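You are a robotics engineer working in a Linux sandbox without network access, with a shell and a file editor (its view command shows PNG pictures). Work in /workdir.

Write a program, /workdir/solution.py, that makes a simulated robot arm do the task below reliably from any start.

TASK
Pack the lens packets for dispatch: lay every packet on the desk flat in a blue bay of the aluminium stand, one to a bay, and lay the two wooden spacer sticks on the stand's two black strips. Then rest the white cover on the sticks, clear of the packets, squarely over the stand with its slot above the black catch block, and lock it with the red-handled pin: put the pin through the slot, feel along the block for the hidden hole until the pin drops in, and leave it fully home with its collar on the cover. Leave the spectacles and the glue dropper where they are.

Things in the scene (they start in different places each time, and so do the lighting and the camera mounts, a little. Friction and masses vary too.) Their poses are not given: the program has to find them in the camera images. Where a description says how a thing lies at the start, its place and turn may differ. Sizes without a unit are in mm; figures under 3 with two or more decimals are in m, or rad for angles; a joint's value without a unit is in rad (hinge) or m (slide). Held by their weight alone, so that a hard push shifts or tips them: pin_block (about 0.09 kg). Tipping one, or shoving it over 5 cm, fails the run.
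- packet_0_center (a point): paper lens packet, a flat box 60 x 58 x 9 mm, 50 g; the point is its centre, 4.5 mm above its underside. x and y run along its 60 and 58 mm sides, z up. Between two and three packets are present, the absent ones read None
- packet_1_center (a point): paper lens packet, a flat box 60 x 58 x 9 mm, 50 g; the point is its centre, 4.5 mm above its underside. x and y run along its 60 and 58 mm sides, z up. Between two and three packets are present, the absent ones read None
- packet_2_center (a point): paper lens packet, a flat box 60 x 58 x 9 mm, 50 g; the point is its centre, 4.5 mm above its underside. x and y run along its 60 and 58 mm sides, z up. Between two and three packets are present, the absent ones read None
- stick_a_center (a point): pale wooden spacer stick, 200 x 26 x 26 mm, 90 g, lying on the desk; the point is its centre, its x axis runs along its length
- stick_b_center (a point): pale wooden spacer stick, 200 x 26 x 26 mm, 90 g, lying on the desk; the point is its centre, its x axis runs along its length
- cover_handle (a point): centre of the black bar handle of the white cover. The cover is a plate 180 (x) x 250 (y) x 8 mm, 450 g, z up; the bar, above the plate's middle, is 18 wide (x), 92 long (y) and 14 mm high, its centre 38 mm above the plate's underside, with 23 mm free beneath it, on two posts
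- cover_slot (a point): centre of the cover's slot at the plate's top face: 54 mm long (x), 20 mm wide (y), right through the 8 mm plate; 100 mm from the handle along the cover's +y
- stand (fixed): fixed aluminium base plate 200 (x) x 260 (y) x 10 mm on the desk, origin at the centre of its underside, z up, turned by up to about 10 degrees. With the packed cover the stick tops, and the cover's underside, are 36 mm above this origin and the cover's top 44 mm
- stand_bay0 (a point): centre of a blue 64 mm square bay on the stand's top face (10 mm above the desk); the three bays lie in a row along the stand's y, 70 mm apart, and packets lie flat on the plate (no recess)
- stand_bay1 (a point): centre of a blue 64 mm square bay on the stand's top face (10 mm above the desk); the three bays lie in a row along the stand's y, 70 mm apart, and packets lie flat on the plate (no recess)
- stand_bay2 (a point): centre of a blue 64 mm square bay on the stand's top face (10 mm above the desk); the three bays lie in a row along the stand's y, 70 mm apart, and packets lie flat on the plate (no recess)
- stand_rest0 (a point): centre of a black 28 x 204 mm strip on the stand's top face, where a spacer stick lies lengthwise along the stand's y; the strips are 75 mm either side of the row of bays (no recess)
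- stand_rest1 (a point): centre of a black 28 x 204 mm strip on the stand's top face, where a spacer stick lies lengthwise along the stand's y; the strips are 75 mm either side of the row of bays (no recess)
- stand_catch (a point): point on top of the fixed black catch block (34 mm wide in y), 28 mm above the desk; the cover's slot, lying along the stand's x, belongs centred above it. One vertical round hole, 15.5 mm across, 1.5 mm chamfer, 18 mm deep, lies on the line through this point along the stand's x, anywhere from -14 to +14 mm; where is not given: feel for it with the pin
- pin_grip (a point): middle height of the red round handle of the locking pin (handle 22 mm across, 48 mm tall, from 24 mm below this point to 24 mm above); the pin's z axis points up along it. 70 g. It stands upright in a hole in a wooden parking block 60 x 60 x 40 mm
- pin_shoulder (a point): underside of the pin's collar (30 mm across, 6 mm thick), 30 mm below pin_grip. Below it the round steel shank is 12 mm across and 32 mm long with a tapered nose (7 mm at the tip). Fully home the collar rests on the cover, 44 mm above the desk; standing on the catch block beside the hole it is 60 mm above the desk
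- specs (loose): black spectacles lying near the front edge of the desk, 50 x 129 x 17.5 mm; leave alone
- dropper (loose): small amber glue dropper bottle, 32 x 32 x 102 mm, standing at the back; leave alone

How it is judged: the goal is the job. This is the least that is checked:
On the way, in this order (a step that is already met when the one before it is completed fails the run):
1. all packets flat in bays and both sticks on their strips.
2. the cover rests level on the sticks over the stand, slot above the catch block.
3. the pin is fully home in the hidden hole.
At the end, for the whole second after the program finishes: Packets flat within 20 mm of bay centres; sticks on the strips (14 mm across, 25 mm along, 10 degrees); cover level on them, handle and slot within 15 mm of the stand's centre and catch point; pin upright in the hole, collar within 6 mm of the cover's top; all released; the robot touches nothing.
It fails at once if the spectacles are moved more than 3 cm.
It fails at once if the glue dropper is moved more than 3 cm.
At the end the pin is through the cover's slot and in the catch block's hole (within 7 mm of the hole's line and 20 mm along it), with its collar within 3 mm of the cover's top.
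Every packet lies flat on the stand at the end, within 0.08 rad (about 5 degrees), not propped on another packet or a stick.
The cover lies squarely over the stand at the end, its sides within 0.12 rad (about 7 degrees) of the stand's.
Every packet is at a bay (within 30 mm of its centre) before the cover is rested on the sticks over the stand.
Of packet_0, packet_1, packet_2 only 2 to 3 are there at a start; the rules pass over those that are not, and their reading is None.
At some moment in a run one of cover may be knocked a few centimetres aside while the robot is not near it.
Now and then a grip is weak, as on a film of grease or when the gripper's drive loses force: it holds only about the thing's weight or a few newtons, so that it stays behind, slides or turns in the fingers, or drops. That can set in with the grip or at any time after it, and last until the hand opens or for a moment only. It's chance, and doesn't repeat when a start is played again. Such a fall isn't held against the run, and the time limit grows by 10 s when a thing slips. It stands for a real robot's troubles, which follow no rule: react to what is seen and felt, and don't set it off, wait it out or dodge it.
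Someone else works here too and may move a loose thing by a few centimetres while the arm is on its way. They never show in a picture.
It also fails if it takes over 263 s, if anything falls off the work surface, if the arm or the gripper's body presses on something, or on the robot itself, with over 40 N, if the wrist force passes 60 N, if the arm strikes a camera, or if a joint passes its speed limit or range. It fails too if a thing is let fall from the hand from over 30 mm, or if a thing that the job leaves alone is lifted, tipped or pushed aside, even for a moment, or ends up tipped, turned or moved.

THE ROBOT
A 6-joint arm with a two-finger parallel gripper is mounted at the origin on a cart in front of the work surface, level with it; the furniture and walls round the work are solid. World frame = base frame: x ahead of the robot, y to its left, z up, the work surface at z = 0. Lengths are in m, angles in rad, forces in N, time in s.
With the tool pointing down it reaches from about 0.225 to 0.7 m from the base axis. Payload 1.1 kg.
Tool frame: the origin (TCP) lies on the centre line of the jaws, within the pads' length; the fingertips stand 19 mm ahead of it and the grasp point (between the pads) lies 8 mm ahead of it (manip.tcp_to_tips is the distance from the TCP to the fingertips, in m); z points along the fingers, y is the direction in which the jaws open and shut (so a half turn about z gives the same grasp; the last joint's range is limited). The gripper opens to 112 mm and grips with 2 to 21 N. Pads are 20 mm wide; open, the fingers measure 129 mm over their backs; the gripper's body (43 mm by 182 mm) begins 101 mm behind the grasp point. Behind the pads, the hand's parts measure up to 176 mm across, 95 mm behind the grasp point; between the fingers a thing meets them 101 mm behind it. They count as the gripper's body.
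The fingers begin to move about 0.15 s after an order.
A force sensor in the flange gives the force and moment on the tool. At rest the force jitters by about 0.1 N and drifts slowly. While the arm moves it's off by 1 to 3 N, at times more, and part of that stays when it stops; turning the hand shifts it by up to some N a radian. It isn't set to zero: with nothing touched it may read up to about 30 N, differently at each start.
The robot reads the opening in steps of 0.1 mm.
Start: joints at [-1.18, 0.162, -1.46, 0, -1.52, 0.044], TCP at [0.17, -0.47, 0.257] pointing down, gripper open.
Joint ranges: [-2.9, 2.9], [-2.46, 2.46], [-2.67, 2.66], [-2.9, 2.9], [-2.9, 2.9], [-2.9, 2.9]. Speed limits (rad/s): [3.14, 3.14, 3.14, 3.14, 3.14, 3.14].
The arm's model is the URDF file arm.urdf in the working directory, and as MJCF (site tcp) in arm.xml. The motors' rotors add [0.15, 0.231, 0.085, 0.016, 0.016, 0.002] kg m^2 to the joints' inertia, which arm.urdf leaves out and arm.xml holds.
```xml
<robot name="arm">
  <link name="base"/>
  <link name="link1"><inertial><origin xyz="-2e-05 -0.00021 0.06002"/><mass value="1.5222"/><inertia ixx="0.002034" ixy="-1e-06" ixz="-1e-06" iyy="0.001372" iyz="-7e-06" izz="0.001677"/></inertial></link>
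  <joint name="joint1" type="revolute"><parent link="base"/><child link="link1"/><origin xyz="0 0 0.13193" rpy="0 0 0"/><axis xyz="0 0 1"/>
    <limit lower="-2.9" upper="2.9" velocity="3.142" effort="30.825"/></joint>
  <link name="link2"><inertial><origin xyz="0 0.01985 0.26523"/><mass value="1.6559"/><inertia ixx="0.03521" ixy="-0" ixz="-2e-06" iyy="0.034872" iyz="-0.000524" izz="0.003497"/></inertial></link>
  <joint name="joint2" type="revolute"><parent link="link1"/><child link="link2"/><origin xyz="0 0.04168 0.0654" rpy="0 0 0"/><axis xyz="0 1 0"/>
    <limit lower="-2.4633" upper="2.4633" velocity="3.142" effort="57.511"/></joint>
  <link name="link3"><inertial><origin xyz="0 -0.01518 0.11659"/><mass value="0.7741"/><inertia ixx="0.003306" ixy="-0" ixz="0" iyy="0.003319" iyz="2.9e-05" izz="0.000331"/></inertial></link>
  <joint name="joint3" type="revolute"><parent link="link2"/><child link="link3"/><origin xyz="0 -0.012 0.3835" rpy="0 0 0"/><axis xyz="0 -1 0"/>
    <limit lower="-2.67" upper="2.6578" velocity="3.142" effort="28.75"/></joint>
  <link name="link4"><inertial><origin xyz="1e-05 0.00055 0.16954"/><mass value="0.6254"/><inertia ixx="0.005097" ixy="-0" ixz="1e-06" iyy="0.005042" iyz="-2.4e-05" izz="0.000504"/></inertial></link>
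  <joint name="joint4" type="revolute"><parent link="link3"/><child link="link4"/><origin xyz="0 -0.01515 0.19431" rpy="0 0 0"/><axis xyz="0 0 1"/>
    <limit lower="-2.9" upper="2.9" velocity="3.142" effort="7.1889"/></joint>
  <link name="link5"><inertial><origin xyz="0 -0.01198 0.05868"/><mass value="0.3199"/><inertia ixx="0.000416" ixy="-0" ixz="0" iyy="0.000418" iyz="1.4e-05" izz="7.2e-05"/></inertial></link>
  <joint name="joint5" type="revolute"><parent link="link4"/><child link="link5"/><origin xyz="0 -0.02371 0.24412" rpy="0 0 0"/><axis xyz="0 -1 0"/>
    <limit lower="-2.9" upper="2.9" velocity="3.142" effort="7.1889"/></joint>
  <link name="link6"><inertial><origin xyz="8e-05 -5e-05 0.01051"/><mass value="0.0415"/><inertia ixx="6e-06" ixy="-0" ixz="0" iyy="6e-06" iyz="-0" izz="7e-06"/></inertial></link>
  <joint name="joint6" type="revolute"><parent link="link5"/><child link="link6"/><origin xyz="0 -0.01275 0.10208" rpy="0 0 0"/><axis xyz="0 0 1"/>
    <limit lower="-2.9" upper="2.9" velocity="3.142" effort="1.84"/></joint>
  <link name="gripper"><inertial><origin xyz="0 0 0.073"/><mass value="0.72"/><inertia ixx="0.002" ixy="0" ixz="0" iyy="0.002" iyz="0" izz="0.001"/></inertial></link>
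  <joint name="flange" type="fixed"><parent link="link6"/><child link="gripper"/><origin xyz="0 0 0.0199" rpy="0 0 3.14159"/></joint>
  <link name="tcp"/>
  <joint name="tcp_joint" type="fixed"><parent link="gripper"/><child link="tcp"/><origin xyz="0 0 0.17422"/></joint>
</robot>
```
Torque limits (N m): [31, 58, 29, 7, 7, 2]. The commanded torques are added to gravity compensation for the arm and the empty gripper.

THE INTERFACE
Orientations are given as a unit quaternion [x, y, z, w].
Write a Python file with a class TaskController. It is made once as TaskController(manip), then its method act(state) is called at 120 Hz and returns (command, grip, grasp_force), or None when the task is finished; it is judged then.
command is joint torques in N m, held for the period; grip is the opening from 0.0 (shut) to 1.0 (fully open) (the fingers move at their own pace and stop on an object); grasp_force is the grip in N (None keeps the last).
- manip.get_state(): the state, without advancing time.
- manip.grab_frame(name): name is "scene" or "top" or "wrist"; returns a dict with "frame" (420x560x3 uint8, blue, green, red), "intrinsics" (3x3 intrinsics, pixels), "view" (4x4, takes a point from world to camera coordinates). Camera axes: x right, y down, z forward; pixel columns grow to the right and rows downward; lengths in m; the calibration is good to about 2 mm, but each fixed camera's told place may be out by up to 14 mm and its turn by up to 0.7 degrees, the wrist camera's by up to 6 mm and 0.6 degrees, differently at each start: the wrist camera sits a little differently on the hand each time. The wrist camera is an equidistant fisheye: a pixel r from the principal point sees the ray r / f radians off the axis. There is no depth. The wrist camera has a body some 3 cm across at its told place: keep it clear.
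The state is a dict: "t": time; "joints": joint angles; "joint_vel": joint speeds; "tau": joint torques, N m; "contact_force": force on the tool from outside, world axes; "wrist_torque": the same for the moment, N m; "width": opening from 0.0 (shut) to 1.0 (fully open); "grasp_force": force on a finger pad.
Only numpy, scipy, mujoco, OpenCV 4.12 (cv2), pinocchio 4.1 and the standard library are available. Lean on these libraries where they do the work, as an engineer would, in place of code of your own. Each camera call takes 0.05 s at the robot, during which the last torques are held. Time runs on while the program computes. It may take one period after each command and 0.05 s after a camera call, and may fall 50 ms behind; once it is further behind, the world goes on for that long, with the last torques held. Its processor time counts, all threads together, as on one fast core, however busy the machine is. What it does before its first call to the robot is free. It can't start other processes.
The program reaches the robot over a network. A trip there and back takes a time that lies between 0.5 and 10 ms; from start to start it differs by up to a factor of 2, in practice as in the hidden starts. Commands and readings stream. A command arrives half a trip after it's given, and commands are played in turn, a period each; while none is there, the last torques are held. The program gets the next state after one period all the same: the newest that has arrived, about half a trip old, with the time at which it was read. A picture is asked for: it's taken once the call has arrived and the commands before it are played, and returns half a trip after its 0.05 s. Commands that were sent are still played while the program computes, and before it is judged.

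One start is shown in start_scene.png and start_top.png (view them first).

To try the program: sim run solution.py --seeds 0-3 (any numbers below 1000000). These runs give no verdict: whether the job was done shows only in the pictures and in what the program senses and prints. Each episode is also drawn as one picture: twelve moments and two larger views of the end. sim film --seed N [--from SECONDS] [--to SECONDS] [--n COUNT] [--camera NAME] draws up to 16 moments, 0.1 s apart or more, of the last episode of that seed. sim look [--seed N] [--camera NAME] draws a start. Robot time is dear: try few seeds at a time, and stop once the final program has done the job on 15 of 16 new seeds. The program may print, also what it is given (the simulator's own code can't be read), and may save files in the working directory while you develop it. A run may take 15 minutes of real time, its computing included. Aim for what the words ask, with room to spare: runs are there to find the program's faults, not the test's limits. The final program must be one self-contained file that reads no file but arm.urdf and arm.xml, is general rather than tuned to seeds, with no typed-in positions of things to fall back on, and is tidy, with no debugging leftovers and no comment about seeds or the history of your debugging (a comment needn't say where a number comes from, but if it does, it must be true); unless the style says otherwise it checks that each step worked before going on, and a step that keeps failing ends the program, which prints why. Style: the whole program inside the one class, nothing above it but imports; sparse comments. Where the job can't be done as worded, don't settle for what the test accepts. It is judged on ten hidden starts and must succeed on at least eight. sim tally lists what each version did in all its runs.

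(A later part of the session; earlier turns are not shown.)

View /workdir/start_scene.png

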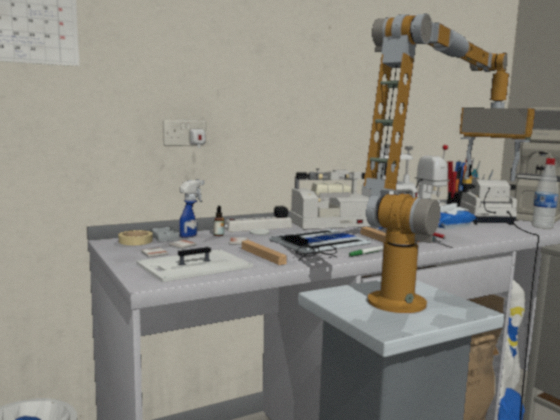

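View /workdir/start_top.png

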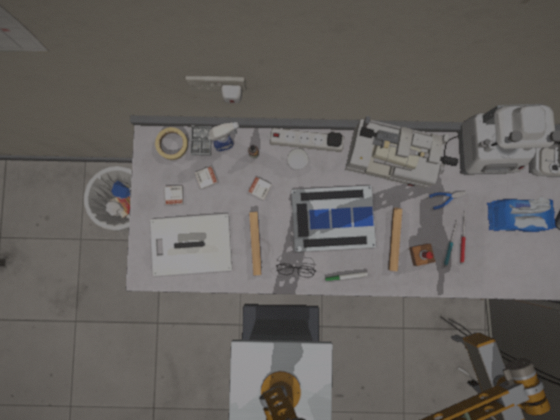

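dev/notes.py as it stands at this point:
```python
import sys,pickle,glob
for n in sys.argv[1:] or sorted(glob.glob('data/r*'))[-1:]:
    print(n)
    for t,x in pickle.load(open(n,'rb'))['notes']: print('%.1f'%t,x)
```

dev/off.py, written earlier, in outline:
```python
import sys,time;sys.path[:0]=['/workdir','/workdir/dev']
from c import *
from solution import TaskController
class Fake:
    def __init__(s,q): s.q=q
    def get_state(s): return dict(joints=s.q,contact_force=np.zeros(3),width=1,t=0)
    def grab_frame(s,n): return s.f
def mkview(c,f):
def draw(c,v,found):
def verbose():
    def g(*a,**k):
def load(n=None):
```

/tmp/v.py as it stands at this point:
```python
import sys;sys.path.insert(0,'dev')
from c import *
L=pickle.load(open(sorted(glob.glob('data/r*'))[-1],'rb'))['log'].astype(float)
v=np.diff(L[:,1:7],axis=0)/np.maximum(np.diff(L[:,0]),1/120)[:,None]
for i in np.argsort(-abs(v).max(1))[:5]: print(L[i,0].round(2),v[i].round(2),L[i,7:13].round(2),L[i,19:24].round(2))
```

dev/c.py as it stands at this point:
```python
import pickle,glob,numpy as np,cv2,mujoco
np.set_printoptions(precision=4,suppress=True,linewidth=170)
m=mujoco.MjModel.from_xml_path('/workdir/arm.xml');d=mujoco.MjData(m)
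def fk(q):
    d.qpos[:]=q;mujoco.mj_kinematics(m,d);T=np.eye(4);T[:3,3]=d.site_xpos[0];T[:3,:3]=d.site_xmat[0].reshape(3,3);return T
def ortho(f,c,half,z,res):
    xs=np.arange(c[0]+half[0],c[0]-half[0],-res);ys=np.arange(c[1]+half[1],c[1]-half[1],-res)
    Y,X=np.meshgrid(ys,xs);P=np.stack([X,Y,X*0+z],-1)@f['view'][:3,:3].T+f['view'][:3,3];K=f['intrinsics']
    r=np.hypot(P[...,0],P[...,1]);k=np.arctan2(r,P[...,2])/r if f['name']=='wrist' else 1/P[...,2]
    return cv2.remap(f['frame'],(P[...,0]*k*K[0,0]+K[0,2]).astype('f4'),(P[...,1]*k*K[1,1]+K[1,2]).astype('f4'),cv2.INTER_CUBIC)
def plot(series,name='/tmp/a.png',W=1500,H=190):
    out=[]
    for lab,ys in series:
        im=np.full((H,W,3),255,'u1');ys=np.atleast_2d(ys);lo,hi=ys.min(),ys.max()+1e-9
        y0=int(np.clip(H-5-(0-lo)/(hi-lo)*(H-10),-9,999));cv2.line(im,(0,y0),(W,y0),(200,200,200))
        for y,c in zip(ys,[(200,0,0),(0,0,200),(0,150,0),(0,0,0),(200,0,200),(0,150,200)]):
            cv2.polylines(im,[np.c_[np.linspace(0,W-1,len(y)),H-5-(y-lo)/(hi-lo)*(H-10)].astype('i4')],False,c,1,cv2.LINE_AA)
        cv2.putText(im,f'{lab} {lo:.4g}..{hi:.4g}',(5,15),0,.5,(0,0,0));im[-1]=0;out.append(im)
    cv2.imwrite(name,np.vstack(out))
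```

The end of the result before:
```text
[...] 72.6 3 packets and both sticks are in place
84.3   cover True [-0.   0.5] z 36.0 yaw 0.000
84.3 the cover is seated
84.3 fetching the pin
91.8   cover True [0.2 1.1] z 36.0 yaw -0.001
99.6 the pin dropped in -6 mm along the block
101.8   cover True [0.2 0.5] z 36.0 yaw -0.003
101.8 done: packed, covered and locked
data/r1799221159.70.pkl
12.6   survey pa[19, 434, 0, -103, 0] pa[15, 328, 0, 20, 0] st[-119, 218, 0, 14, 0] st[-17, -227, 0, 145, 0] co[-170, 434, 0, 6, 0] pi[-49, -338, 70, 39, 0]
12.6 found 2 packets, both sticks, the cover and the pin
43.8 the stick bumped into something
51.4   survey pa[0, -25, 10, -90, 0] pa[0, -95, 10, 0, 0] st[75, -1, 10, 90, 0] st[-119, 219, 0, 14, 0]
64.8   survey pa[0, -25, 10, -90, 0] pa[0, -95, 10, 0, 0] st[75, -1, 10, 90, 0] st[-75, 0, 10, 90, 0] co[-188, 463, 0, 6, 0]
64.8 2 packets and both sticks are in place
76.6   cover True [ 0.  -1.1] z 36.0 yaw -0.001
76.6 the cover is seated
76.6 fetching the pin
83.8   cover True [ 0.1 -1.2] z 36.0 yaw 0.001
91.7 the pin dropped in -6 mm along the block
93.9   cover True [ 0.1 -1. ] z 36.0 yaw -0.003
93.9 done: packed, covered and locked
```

```bash
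cd /workdir; python dev/notes.py data/r1799221144.78.pkl | sed -n 1,40p; cat > /tmp/v.py <<'EOF'
import sys;sys.path.insert(0,'dev')
from off import *
c,V,D=load('data/r1799221144.78.pkl');L=D['log'].astype(float)
v=np.diff(L[:,1:7],axis=0)/np.maximum(np.diff(L[:,0]),1/120)[:,None]
for i in np.argsort(-abs(v).max(1))[:3]: print(L[i,0].round(2),v[i].round(2),L[i,7:13].round(2),L[i,19:24].round(2))
A=V[:2]+[v for v in V if 28<v['t']<50][:2]
sheet(c,A,'/tmp/a.png',cols=4)
c,V,D=load('data/r1799221157.74.pkl');sheet(c,[v for v in V if 30<v['t']<48][:8],'/tmp/c.png',cols=4)
a=cv2.imread('/tmp/a.png');b=cv2.imread('/tmp/c.png');cv2.imwrite('/tmp/a.png',cv2.resize(np.vstack([a,b]),None,fx=.8,fy=.8))
print([n for n in D['notes'] if 30<n[0]<48])
L=pickle.load(open('data/r1799221159.70.pkl','rb'))['log'];print(L[(L[:,0]>43.2)&(L[:,0]<44.5)][::5][:,[0,21,24,25,26,27,28]].T.round(2))
EOF
python /tmp/v.py
```

View /tmp/a.png

View /workdir/pics/film_16_13.png

```text
data/r1799221144.78.pkl
12.7   survey pa[63, 447, 0, -136, 0] pa[75, 176, 0, -131, 0] st[-71, -382, 0, 179, 0] st[32, 287, 0, 51, 0] co[-113, 417, 0, -11, 0] pi[-9, -260, 70, 62, 0]
12.7 found 2 packets, both sticks, the cover and the pin
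12.7 moving a packet
17.0   descend to 1.5: False at 1.9, xy err [0.1 0.6]
17.5   grip 59.9 mm 21.0 N
20.9   descend to 7.0: True at 12.0, xy err [ 0.1 -0.1]
21.4 moving a packet
25.8   descend to 1.5: False at 2.1, xy err [ 0.2 -0. ]
26.3   grip 57.9 mm 21.0 N
30.0   descend to 7.0: True at 16.0, xy err [0.1 0.3]
30.6   descend to 7.0: True at 16.0, xy err [0.2 0.3]
31.0 moving a stick
35.2   descend to 5.0: False at 5.4, xy err [0.6 0. ]
35.7   grip 26.0 mm 21.0 N
39.0   descend to 7.0: True at 15.5, xy err [0.2 0.5]
39.4 moving a stick
43.3   descend to 5.0: False at 5.4, xy err [ 0.2 -0.2]
43.8   grip 26.0 mm 21.0 N
48.2   descend to 7.0: True at 15.5, xy err [ 0.3 -0.4]
54.9   survey pa[0, -25, 10, -180, 0] pa[0, -95, 10, -90, 0] st[75, 1, 10, 90, 0] st[-74, 0, 10, 90, 0] co[-95, 380, 0, -11, 0]
54.9 2 packets and both sticks are in place
54.9 moving a cover
58.8   descend to 25.0: False at 25.3, xy err [ 0.7 -1. ]
59.3   grip 17.9 mm 21.0 N
63.3   descend to 49.0: True at 61.4, xy err [-0.3 -1. ]
65.8   cover True [-0.2 -1.4] z 36.0 yaw -0.000
65.8 the cover is seated
65.8 fetching the pin
68.2   locate_pin [ 0.4973 -0.3448  0.07    0.5773  0.    ] from [ 0.4935 -0.35    0.07    1.0169  0.    ]
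69.8   descend to 58.0: False at 58.4, xy err [0.8 1.4]
70.3   grip 21.4 mm 21.0 N
70.5   reading [-0.0011  0.0249]
72.7   reading [-0.0009  0.0252]
72.7   in hand True slide 0.2 turn 0.000 tip 105.3
72.7   cover True [-0.  -0.9] z 36.0 yaw 0.005
73.5   reading [-0.0011  0.0272]
73.5   in hand True slide 0.1 turn 0.002 tip 92.9
75.6   descend to 52.0: True at 78.3, xy err [ 0.2 -0.5]
75.8   reading [-0.0012  0.0283]
45.69 [ 0.66 -0.4  -0.51 -0.05  0.11  2.47] [ 0.63 -0.39 -0.51  0.    0.11  1.64] [ 0.42 -0.29  0.06 -0.92  0.  ]
45.7 [ 0.65 -0.39 -0.51  0.02  0.11  2.39] [ 0.63 -0.39 -0.5  -0.02  0.11  1.64] [ 0.42 -0.29  0.06 -0.93  0.  ]
45.72 [ 0.65 -0.38 -0.49 -0.04  0.08  2.12] [ 0.64 -0.38 -0.48  0.    0.11  1.82] [ 0.42 -0.28  0.06 -0.96  0.  ]
[(30.0167, '  descend to 7.0: True at 11.9, xy err [0.2 0.6]'), (30.4667, 'moving a packet'), (34.5667, '  descend to 1.5: True at 8.2, xy err [0.3 0.3]'), (34.5667, 'something is in the way of the fingers round the packet'), (40.1917, '  survey pa[14, 444, 0, -69, 0] pa[0, -24, 10, 90, 0] pa[0, -96, 10, 90, 0] st[-123, 173, 0, 27, 0] st[-69, -287, 0, 158, 0]'), (40.1917, 'moving a packet'), (44.85, '  descend to 1.5: False at 2.2, xy err [ 0.3 -0. ]'), (45.3417, '  grip 57.9 mm 21.0 N')]
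[[43.21 43.25 43.29 43.33 43.38 43.42 43.46 43.5  43.54 43.58 43.62 43.67 43.71 43.75 43.79 43.83 43.88 43.92 43.96 44.   44.04 44.08 44.12 44.17 44.21 44.25 44.29
  44.33 44.38 44.42 44.46]
 [ 0.    0.    0.    0.    0.    0.    0.    0.    0.01  0.01  0.01  0.01  0.01  0.01  0.01  0.01  0.01  0.01  0.01  0.01  0.01  0.01  0.01  0.01  0.01  0.01  0.01
   0.01  0.01  0.01  0.01]
 [-7.13 -6.81 -7.04 -7.01 -6.98 -6.88 -7.22 -6.87 -6.85 -7.04 -7.3  -7.29 -6.91 -7.62 -7.27 -6.99 -7.14 -7.05 -6.84 -7.18 -6.95 -6.84 -6.91 -7.03 -6.79 -7.44 -7.18
  -7.8  -7.37 -7.33 -7.18]
 [ 7.16  7.04  7.41  7.07  7.03  6.96  6.92  6.86  6.97  6.95  6.74  7.72  7.57  7.49  7.9   8.09  7.97  7.77  7.93  8.05  8.26  8.15  8.33  7.85  7.92  7.3   7.63
   7.66  7.6   7.31  7.57]
 [-8.31 -7.82 -7.95 -7.19 -7.57 -7.8  -7.6  -7.47 -7.5  -9.27 -9.16 -7.98 -8.13 -8.22 -8.97 -8.36 -8.6  -8.38 -8.79 -8.87 -8.85 -8.91 -8.75 -8.32 -7.67 -7.77 -1.59
  -3.35 -4.02 -6.77 -6.94]
 [37.76 33.64 28.63 25.96 25.96 25.96 25.96 25.96 25.96 26.07 26.07 26.07 25.96 25.96 25.96 25.96 25.96 25.96 25.96 25.96 25.96 25.96 25.96 25.96 25.96 25.96 25.96
  25.96 25.96 25.96 25.96]
 [ 0.    0.    0.   21.   21.   21.   21.   21.   21.   10.05  7.03  6.61 21.   21.   21.   21.   21.   21.   21.   21.   21.   21.   21.   21.   21.   20.97 21.
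  21.   21.   21.   21.  ]]
```

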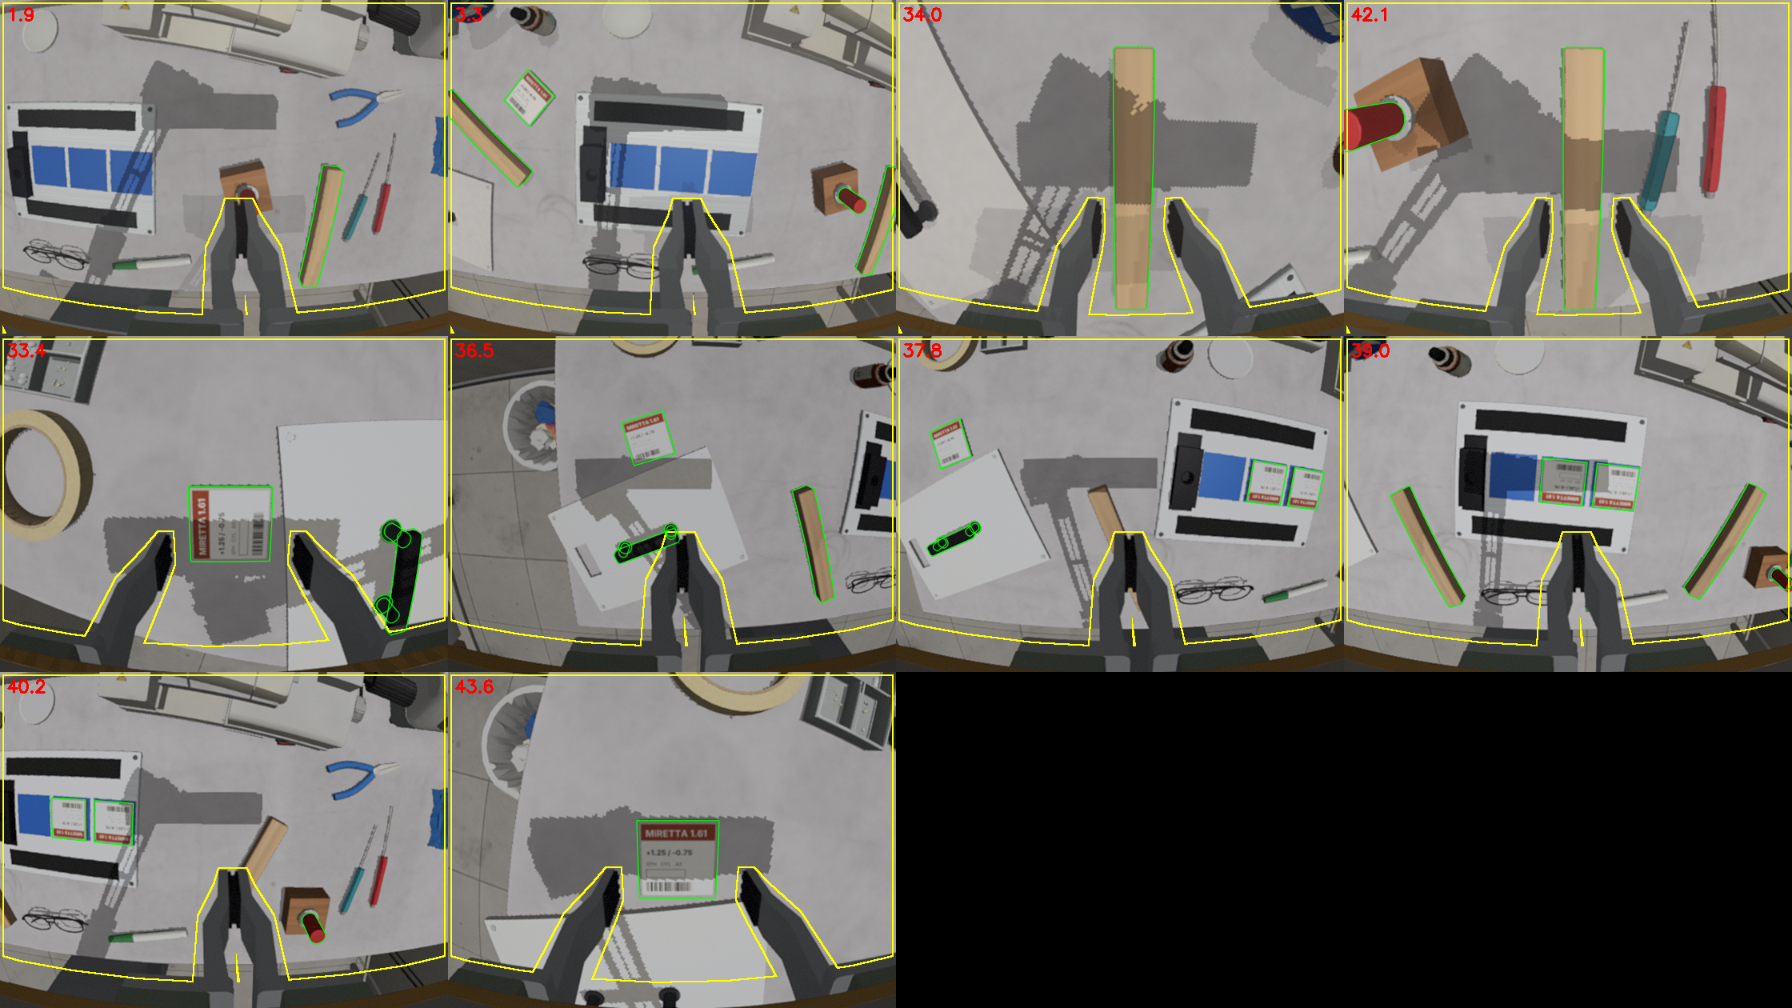

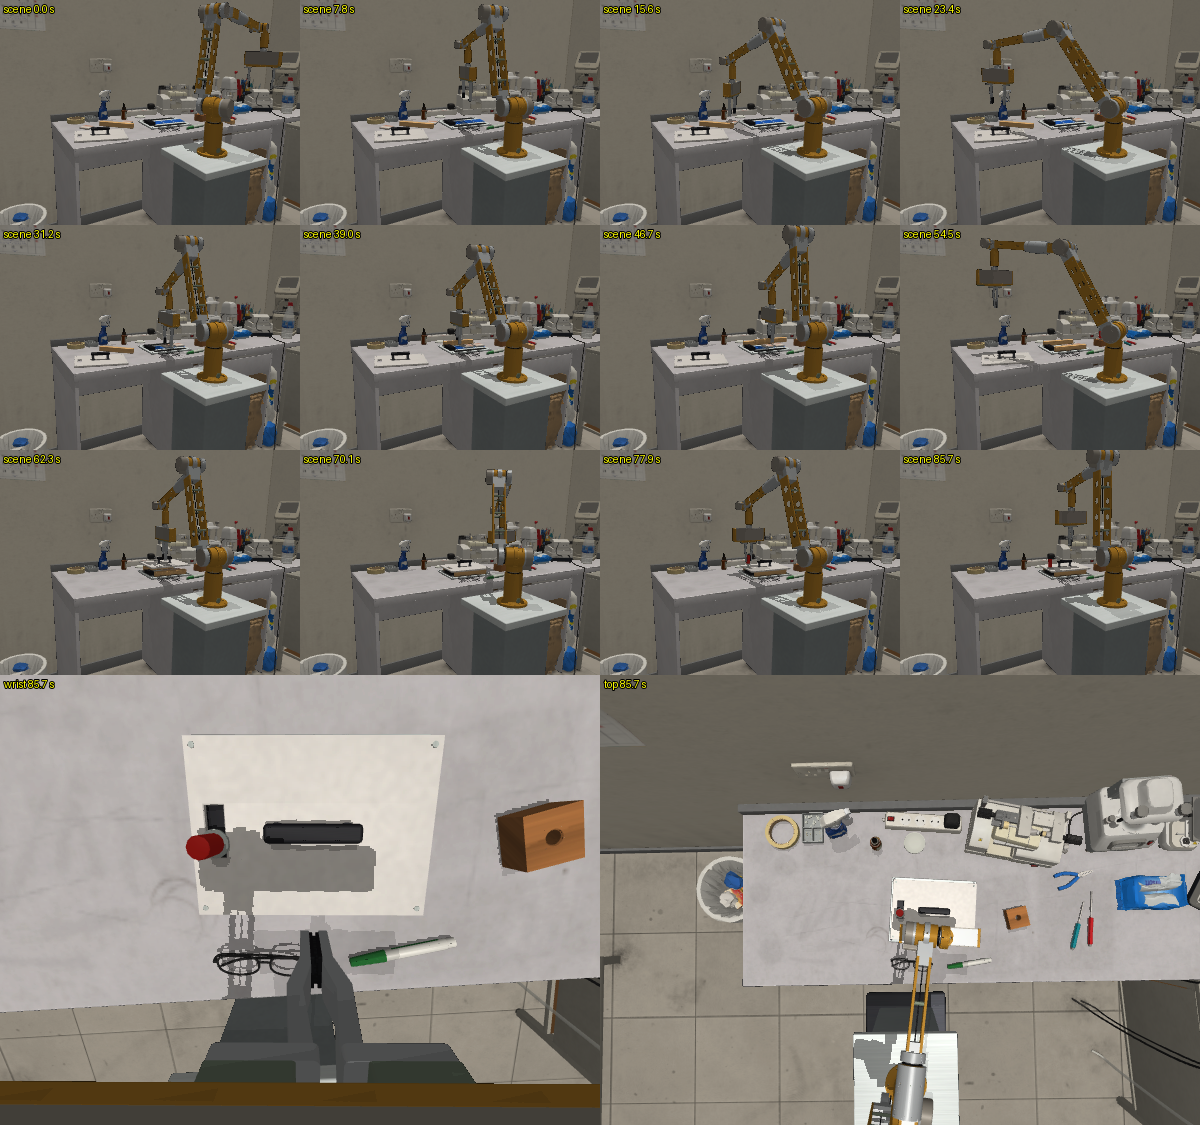

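```bash
cd /workdir; for s in $(seq 100 119); do sim look --seed $s --camera top; done | sed 's/picture: //' > /tmp/looks; python -c "
import cv2,numpy as np
L=[cv2.imread(f.strip()) for f in open('/tmp/looks')]
L=[cv2.resize(i[110:315,110:480],None,fx=1.3,fy=1.3,interpolation=cv2.INTER_CUBIC) for i in L]
cv2.imwrite('/tmp/a.png',np.vstack([np.hstack(L[i:i+4]) for i in range(0,20,4)]))"
cat > /tmp/v.py <<'EOF'
import sys;sys.path.insert(0,'dev')
from off import *
o=[]
for n in sorted(glob.glob('data/r*'))[-9:]:
    D=pickle.load(open(n,'rb'));c=TaskController(Fake(D['F'][0]['q']));c.white=D['white'];c.stand=D['stand'];c.map_clutter(D['top'])
    f=dict(D['top'],name='top');im=ortho(f,(.7,0),(.15,.4),.05,.0015)
    for P,col in((c.blue_clutter,(255,255,0)),(c.dark_clutter,(0,0,255))):
        for x,y in P: cv2.circle(im,(int((.4-y)/.0015),int((.85-x)/.0015)),0,col)
    o.append(im)
cv2.imwrite('/tmp/b.png',np.vstack([np.hstack(o[i:i+3]) for i in (0,3,6)]))
EOF
python /tmp/v.py
```

View /tmp/a.png

View /tmp/b.png

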